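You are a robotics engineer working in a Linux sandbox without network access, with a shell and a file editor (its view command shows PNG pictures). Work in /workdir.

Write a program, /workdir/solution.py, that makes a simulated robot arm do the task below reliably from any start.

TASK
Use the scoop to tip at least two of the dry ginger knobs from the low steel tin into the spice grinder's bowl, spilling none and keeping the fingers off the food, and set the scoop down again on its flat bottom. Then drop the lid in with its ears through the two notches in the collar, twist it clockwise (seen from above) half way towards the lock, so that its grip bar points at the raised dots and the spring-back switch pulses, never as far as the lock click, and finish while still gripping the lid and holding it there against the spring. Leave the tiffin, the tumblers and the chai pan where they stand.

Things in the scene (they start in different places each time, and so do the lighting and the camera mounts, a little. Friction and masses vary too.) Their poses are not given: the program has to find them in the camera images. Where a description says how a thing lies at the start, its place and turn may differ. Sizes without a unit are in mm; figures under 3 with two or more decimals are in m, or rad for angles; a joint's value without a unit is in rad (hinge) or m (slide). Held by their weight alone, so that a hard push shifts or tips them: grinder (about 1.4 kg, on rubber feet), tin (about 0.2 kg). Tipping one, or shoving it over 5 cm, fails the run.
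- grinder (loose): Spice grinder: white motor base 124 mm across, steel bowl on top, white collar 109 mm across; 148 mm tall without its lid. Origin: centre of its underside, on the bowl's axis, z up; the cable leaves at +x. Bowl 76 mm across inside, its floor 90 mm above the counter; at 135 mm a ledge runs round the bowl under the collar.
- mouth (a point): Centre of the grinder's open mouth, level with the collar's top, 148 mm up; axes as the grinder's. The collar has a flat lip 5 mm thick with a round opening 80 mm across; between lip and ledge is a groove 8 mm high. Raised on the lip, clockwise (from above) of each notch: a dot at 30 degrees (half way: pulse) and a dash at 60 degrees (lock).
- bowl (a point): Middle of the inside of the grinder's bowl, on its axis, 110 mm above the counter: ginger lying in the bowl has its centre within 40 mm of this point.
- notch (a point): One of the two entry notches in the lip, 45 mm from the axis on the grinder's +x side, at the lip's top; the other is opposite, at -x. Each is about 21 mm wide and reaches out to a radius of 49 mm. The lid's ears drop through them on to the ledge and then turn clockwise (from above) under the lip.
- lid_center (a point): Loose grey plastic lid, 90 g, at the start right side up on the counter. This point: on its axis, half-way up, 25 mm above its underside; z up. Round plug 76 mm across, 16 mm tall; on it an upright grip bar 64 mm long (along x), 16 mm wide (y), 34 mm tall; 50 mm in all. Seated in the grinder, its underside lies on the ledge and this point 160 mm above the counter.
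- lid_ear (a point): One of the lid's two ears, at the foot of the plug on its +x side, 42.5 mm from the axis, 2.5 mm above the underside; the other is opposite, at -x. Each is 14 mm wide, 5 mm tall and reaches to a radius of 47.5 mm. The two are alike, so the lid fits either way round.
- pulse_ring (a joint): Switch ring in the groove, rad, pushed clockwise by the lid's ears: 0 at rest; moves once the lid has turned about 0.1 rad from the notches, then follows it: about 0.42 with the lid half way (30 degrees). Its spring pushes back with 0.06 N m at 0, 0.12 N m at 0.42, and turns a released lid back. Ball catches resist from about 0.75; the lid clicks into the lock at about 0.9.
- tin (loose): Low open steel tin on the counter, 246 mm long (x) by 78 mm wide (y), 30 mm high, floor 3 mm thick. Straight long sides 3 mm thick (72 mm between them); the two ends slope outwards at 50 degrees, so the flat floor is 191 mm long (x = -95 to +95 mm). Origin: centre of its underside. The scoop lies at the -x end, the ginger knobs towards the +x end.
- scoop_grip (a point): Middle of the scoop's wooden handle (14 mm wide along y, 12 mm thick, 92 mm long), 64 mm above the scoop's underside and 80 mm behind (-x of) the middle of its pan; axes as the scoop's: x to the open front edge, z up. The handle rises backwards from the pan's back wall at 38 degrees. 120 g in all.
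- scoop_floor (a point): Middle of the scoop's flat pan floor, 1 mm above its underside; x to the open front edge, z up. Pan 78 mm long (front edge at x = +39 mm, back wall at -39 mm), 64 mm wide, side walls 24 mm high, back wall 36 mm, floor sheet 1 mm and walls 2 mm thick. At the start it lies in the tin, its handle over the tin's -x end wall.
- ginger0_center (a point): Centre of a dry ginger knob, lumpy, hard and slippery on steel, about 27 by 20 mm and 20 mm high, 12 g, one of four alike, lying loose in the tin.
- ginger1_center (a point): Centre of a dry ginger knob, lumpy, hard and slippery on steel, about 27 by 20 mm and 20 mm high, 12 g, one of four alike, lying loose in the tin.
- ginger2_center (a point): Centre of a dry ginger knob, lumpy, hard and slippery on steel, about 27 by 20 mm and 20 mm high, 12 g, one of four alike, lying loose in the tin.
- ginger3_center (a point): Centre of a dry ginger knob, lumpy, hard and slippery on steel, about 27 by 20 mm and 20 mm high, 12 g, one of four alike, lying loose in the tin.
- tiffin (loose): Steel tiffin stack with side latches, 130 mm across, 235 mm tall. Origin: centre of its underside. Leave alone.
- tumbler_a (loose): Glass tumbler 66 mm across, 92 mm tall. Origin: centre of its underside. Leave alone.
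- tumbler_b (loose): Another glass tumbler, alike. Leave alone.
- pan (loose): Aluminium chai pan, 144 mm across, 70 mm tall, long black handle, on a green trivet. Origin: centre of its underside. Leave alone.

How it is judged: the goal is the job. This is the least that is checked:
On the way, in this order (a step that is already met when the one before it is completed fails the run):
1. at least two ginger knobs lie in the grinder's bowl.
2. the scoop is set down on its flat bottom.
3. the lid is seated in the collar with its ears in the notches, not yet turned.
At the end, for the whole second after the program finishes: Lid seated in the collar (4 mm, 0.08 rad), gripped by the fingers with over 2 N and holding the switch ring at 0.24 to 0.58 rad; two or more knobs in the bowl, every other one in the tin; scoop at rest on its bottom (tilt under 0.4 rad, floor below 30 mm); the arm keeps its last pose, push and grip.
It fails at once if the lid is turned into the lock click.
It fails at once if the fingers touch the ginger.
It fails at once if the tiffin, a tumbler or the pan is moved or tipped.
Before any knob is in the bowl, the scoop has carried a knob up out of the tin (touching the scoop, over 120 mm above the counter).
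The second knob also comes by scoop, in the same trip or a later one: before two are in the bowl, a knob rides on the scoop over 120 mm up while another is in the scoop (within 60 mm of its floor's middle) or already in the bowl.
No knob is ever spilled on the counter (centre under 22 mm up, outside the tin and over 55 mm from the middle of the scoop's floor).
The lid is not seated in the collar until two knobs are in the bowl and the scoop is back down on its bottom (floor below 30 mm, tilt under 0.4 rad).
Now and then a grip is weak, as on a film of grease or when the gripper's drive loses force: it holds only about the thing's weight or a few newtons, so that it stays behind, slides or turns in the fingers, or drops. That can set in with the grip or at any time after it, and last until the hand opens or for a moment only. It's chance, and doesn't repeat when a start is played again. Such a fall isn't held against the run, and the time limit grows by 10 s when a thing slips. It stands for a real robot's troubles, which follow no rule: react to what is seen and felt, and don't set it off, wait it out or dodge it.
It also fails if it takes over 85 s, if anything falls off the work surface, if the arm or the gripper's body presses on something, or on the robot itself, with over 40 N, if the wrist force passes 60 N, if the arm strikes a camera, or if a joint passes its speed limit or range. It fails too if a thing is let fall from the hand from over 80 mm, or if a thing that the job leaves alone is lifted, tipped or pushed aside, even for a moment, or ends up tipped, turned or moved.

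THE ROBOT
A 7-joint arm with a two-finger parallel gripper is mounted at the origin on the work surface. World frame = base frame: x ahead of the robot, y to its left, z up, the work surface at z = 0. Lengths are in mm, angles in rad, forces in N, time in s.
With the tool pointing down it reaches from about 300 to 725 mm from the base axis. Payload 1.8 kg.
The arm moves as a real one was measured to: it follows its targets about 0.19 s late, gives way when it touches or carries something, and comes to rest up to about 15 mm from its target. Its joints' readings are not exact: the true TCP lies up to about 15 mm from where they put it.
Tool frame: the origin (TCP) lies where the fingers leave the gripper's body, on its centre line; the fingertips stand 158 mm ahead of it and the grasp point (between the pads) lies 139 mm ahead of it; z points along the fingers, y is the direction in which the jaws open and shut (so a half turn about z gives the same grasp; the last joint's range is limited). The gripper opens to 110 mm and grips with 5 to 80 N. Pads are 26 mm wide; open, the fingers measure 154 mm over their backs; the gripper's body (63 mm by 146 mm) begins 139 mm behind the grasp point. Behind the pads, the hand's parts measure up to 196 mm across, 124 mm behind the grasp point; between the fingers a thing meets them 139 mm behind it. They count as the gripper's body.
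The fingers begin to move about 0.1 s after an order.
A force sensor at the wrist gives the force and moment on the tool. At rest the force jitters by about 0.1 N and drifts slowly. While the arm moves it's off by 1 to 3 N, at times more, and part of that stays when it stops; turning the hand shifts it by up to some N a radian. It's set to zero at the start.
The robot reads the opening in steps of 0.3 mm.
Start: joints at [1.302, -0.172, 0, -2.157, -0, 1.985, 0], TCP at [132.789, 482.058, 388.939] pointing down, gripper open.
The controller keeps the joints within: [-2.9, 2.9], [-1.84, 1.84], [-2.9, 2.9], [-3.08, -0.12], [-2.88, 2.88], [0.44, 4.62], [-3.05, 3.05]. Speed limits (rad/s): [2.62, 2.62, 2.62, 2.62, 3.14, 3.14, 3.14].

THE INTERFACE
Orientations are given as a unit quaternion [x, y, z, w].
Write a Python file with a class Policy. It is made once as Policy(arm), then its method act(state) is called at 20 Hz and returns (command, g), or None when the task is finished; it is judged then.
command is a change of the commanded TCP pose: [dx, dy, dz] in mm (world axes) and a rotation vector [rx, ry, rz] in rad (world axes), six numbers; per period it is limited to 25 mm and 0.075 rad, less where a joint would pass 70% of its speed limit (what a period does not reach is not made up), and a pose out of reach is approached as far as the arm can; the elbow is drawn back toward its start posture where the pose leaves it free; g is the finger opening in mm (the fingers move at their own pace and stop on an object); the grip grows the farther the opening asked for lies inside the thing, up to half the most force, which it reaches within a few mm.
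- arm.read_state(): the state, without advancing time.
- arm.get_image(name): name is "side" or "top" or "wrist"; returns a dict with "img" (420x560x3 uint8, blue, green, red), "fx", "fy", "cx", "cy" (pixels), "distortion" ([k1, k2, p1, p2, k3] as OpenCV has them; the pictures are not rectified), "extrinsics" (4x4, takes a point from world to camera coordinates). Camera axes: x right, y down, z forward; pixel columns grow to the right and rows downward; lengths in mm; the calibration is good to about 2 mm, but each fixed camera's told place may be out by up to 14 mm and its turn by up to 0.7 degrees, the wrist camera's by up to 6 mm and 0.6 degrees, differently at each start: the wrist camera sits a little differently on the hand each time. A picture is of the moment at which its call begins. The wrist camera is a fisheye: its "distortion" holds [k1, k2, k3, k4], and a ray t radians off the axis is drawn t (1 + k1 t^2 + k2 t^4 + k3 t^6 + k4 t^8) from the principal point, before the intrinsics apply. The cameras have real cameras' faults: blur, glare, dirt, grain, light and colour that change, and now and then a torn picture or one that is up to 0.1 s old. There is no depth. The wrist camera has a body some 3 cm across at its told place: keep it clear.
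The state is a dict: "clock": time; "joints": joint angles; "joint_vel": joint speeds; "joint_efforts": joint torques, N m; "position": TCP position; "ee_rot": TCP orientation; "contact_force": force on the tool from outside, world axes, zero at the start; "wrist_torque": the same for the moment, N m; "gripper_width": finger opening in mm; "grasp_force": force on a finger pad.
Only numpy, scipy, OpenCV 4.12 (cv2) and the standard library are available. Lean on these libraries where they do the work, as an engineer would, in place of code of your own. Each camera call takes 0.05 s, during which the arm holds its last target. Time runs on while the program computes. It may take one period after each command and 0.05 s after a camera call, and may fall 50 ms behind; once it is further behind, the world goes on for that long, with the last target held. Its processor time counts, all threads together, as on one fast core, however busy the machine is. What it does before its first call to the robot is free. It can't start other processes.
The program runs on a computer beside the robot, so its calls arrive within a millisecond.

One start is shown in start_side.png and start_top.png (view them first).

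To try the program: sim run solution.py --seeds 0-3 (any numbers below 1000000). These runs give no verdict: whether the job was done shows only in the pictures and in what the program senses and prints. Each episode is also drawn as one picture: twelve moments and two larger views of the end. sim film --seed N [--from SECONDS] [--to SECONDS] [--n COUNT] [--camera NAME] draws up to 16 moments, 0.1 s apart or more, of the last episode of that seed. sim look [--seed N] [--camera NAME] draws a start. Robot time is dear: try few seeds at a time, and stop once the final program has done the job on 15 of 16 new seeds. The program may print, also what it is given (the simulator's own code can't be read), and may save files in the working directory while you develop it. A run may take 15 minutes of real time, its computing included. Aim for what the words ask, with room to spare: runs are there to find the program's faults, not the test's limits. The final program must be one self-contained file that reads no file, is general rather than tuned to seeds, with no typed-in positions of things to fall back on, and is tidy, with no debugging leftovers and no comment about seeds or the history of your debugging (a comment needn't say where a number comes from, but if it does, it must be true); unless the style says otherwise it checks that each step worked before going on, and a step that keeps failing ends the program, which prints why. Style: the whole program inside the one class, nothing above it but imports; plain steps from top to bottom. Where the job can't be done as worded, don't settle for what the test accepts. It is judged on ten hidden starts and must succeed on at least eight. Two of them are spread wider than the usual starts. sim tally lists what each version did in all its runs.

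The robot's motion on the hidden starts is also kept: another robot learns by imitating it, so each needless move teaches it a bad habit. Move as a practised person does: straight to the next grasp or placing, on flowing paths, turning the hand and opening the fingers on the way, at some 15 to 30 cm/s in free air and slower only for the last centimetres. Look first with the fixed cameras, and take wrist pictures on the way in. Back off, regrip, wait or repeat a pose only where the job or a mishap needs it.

View /workdir/start_side.png

View /workdir/start_top.png

```bash
cd /workdir; ls -la; sim --help; sim run --help; sim look --help; sim film --help; nproc; python3 -V
```

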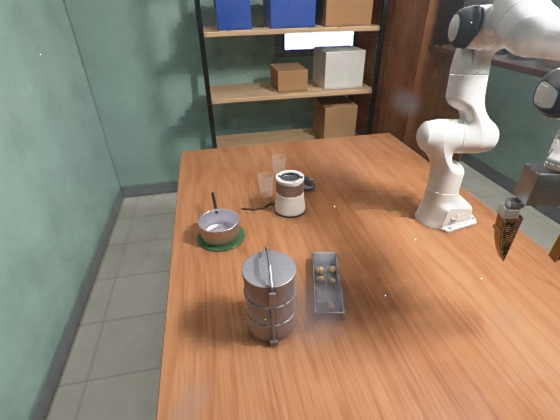

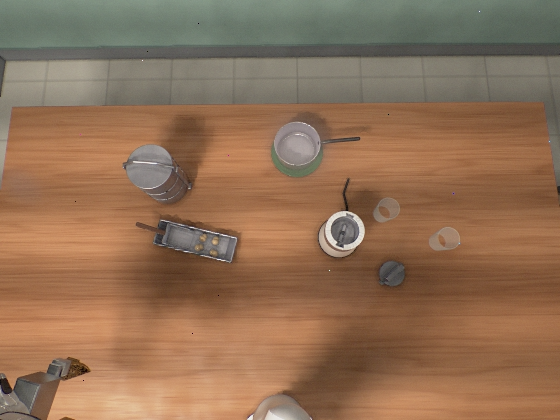

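```text
total 608
drwxr-xr-x  3 agent agent   4096 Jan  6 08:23 .
drwxr-xr-x 23 root  root    4096 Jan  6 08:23 ..
drwxr-xr-x  2 agent agent   4096 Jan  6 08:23 pics
-rw-r--r--  1 agent agent 291281 Jan  1  1970 start_side.png
-rw-r--r--  1 agent agent 313800 Jan  1  1970 start_top.png
usage: sim [-h] {run,look,film,tally} ...

positional arguments:
  {run,look,film,tally}

options:
  -h, --help            show this help message and exit
usage: sim run [-h] [--seeds SEEDS] [--film] program

positional arguments:
  program

options:
  -h, --help     show this help message and exit
  --seeds SEEDS
  --film
usage: sim look [-h] [--seed SEED] [--camera CAMERA]

options:
  -h, --help       show this help message and exit
  --seed SEED
  --camera CAMERA
usage: sim film [-h] [--seed SEED] [--from START] [--to STOP] [--n N]
                [--camera CAMERA]

options:
  -h, --help       show this help message and exit
  --seed SEED
  --from START
  --to STOP
  --n N
  --camera CAMERA
4
Python 3.13.15
```

```bash
cd /workdir; for s in 0 1 2 3 4 5; do sim look --seed $s --camera top; done; sim look --seed 0 --camera wrist; sim look --seed 0; ls -la pics; python3 -c "import cv2,scipy,numpy;print(cv2.__version__,scipy.__version__,numpy.__version__)"; pip list 2>/dev/null
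```

```text
picture: /workdir/pics/look_1.png
picture: /workdir/pics/look_2.png
picture: /workdir/pics/look_3.png
picture: /workdir/pics/look_4.png
picture: /workdir/pics/look_5.png
picture: /workdir/pics/look_6.png
picture: /workdir/pics/look_7.png
picture: /workdir/pics/look_8.png
total 2296
drwxr-xr-x 2 agent agent   4096 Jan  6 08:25 .
drwxr-xr-x 3 agent agent   4096 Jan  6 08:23 ..
-rw-r--r-- 1 agent agent 261759 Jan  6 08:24 look_1.png
-rw-r--r-- 1 agent agent 268890 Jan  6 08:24 look_2.png
-rw-r--r-- 1 agent agent 413043 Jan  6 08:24 look_3.png
-rw-r--r-- 1 agent agent 304213 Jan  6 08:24 look_4.png
-rw-r--r-- 1 agent agent 269745 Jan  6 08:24 look_5.png
-rw-r--r-- 1 agent agent 272810 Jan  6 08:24 look_6.png
-rw-r--r-- 1 agent agent 282300 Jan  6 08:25 look_7.png
-rw-r--r-- 1 agent agent 261482 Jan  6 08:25 look_8.png
4.12.0 1.16.1 2.3.5
```

```bash
cd /workdir; python3 -c "
import cv2,numpy as np
I=[cv2.imread(f'pics/look_{i}.png') for i in range(1,9)]
print([i.shape for i in I])
cv2.imwrite('m.png',np.vstack([np.hstack(I[0:3]),np.hstack(I[3:6])]))
"
```

View /workdir/m.png

View /workdir/pics/look_7.png

```text
[(420, 560, 3), (420, 560, 3), (420, 560, 3), (420, 560, 3), (420, 560, 3), (420, 560, 3), (420, 560, 3), (420, 560, 3)]
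```

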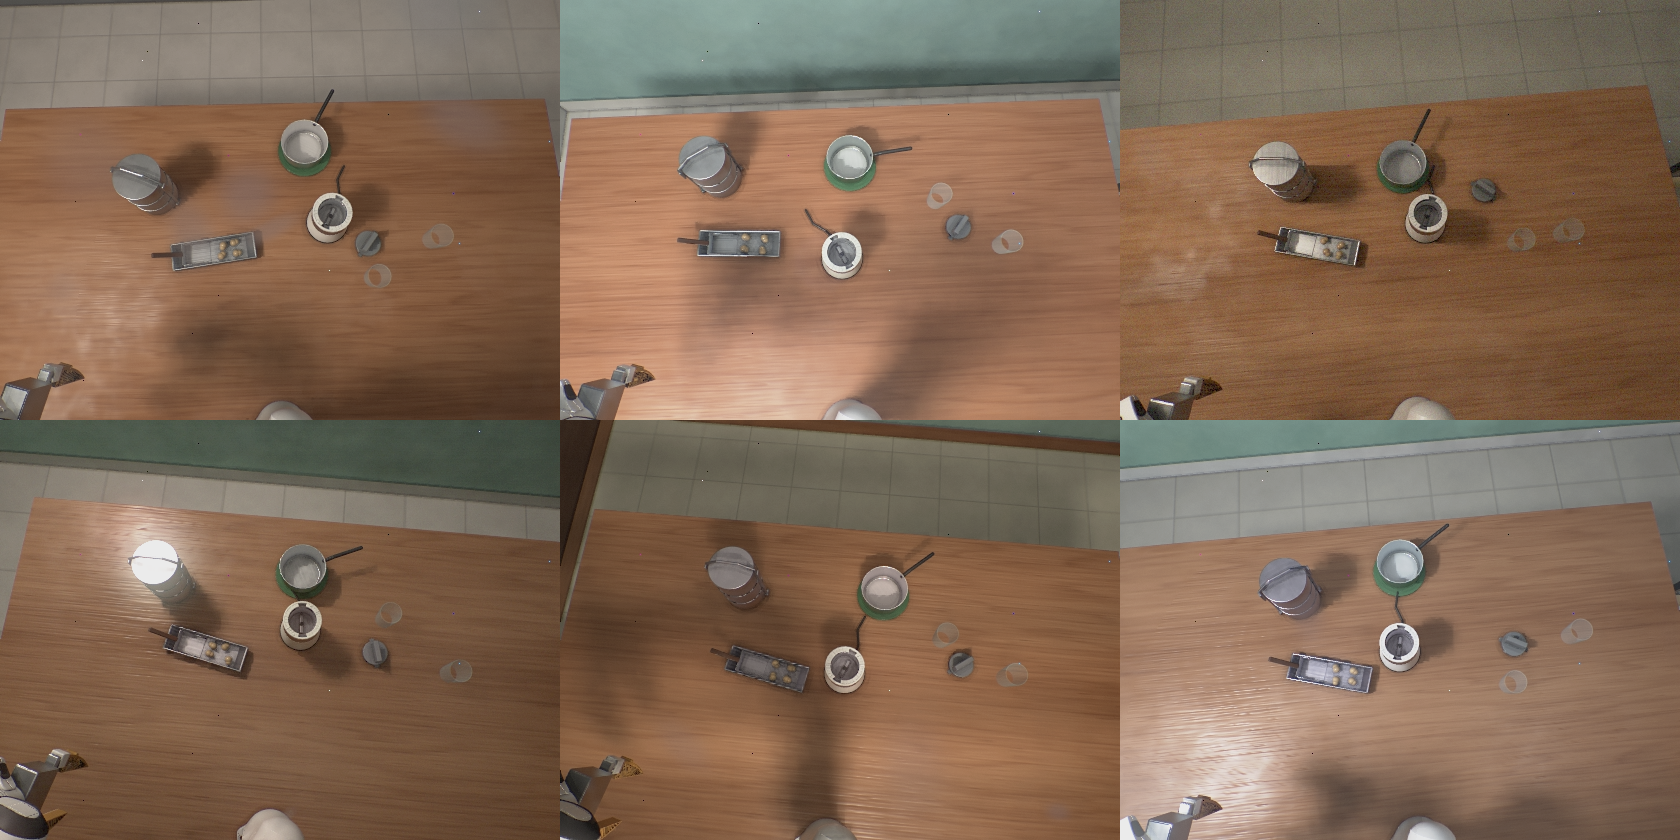

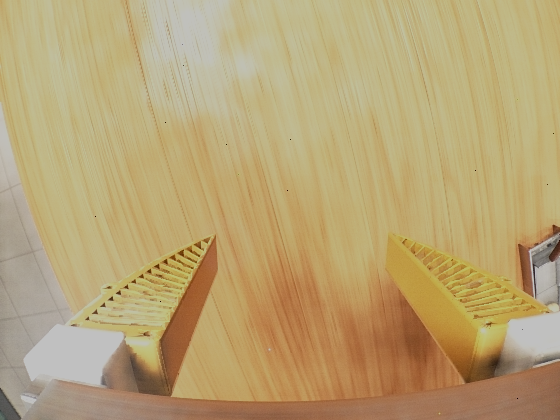

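```bash
cd /workdir; mkdir -p d; cat > grab.py <<'E'
import numpy as np, pickle, os, time
class Policy:
    def __init__(s, arm):
        s.arm=arm
    def act(s, st):
        D={'st':st}
        for n in ('top','side','wrist'):
            D[n]=[s.arm.get_image(n) for _ in range(3 if n!='wrist' else 1)]
        k=len([f for f in os.listdir('/workdir/d') if f.startswith('g')])
        pickle.dump(D,open(f'/workdir/d/g{time.time_ns()}.pkl','wb'))
        np.set_printoptions(precision=4,suppress=True)
        print(st)
        for n in ('top','side','wrist'):
            print(n,{k:v for k,v in D[n][0].items() if k!='img'})
        return None
E
time sim run grab.py --seeds 0; ls d pics
```

```text
seed 0: ran (1.65 s)
  peaks (forces smoothed over 0.04 s; joint_speed as a share of its limit): {'wrist_N': 0.04, 'joint_speed': 0.0}
  printed:
    {'clock': 0.0, 'joints': array([ 1.302 , -0.1713,  0.    , -2.1566, -0.    ,  1.985 ,  0.    ]), 'joint_vel': array([-0.0012, -0.0008, -0.0015, -0.0006,  0.0004,  0.0021,  0.0004]), 'joint_efforts': array([ -0.009 , -26.9822,  -0.1834,  25.104 ,   0.7464,   2.6184,
             0.0572]), 'position': array([132.8043, 482.1187, 388.776 ]), 'ee_rot': array([ 0.7955,  0.606 , -0.0001,  0.0001]), 'contact_force': array([0., 0., 0.]), 'wrist_torque': array([-0.0014, -0.0009, -0.0021]), 'grasp_force': 0.0, 'gripper_width': 110.432}
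    top {'fx': 404.2675, 'fy': 404.39000000000004, 'cx': 282.69666666666666, 'cy': 211.36083333333335, 'distortion': array([ 0.0059, -0.0444, -0.0001, -0.0001,  0.03  ]), 'extrinsics': array([[  -0.0296,   -0.9996,   -0.0029,    1.4576],
           [  -0.9739,    0.0295,   -0.2252,  607.0092],
           [   0.2252,   -0.0038,   -0.9743, 1117.5975],
           [   0.    ,    0.    ,    0.    ,    1.    ]])}
    side {'fx': 342.4925, 'fy': 342.09875, 'cx': 279.115, 'cy': 208.65125, 'distortion': array([-0.0547,  0.0615,  0.0004,  0.0008, -0.0205]), 'extrinsics': array([[  -0.9811,    0.1918,    0.0237,  583.4058],
           [   0.0862,    0.5439,   -0.8347,   41.4352],
           [  -0.173 ,   -0.8169,   -0.5502, 1290.9782],
           [   0.    ,    0.    ,    0.    ,    1.    ]])}
    wrist {'fx': 366.8875, 'fy': 366.625, 'cx': 279.5, 'cy': 209.5, 'distortion': array([-0.012,  0.   ,  0.   ,  0.   ]), 'extrinsics': array([[  0.9639,  -0.2664,  -0.0013,  15.2896],
           [ -0.2589,  -0.9382,   0.2297, 457.7573],
           [ -0.0624,  -0.221 ,  -0.9733, 571.4089],
           [  0.    ,   0.    ,   0.    ,   1.    ]])}
1 run
d:
g1799223927093968922.pkl

pics:
look_1.png
look_2.png
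look_3.png
look_4.png
look_5.png
look_6.png
look_7.png
look_8.png

real	0m8.511s
user	0m0.050s
sys	0m0.020s
```

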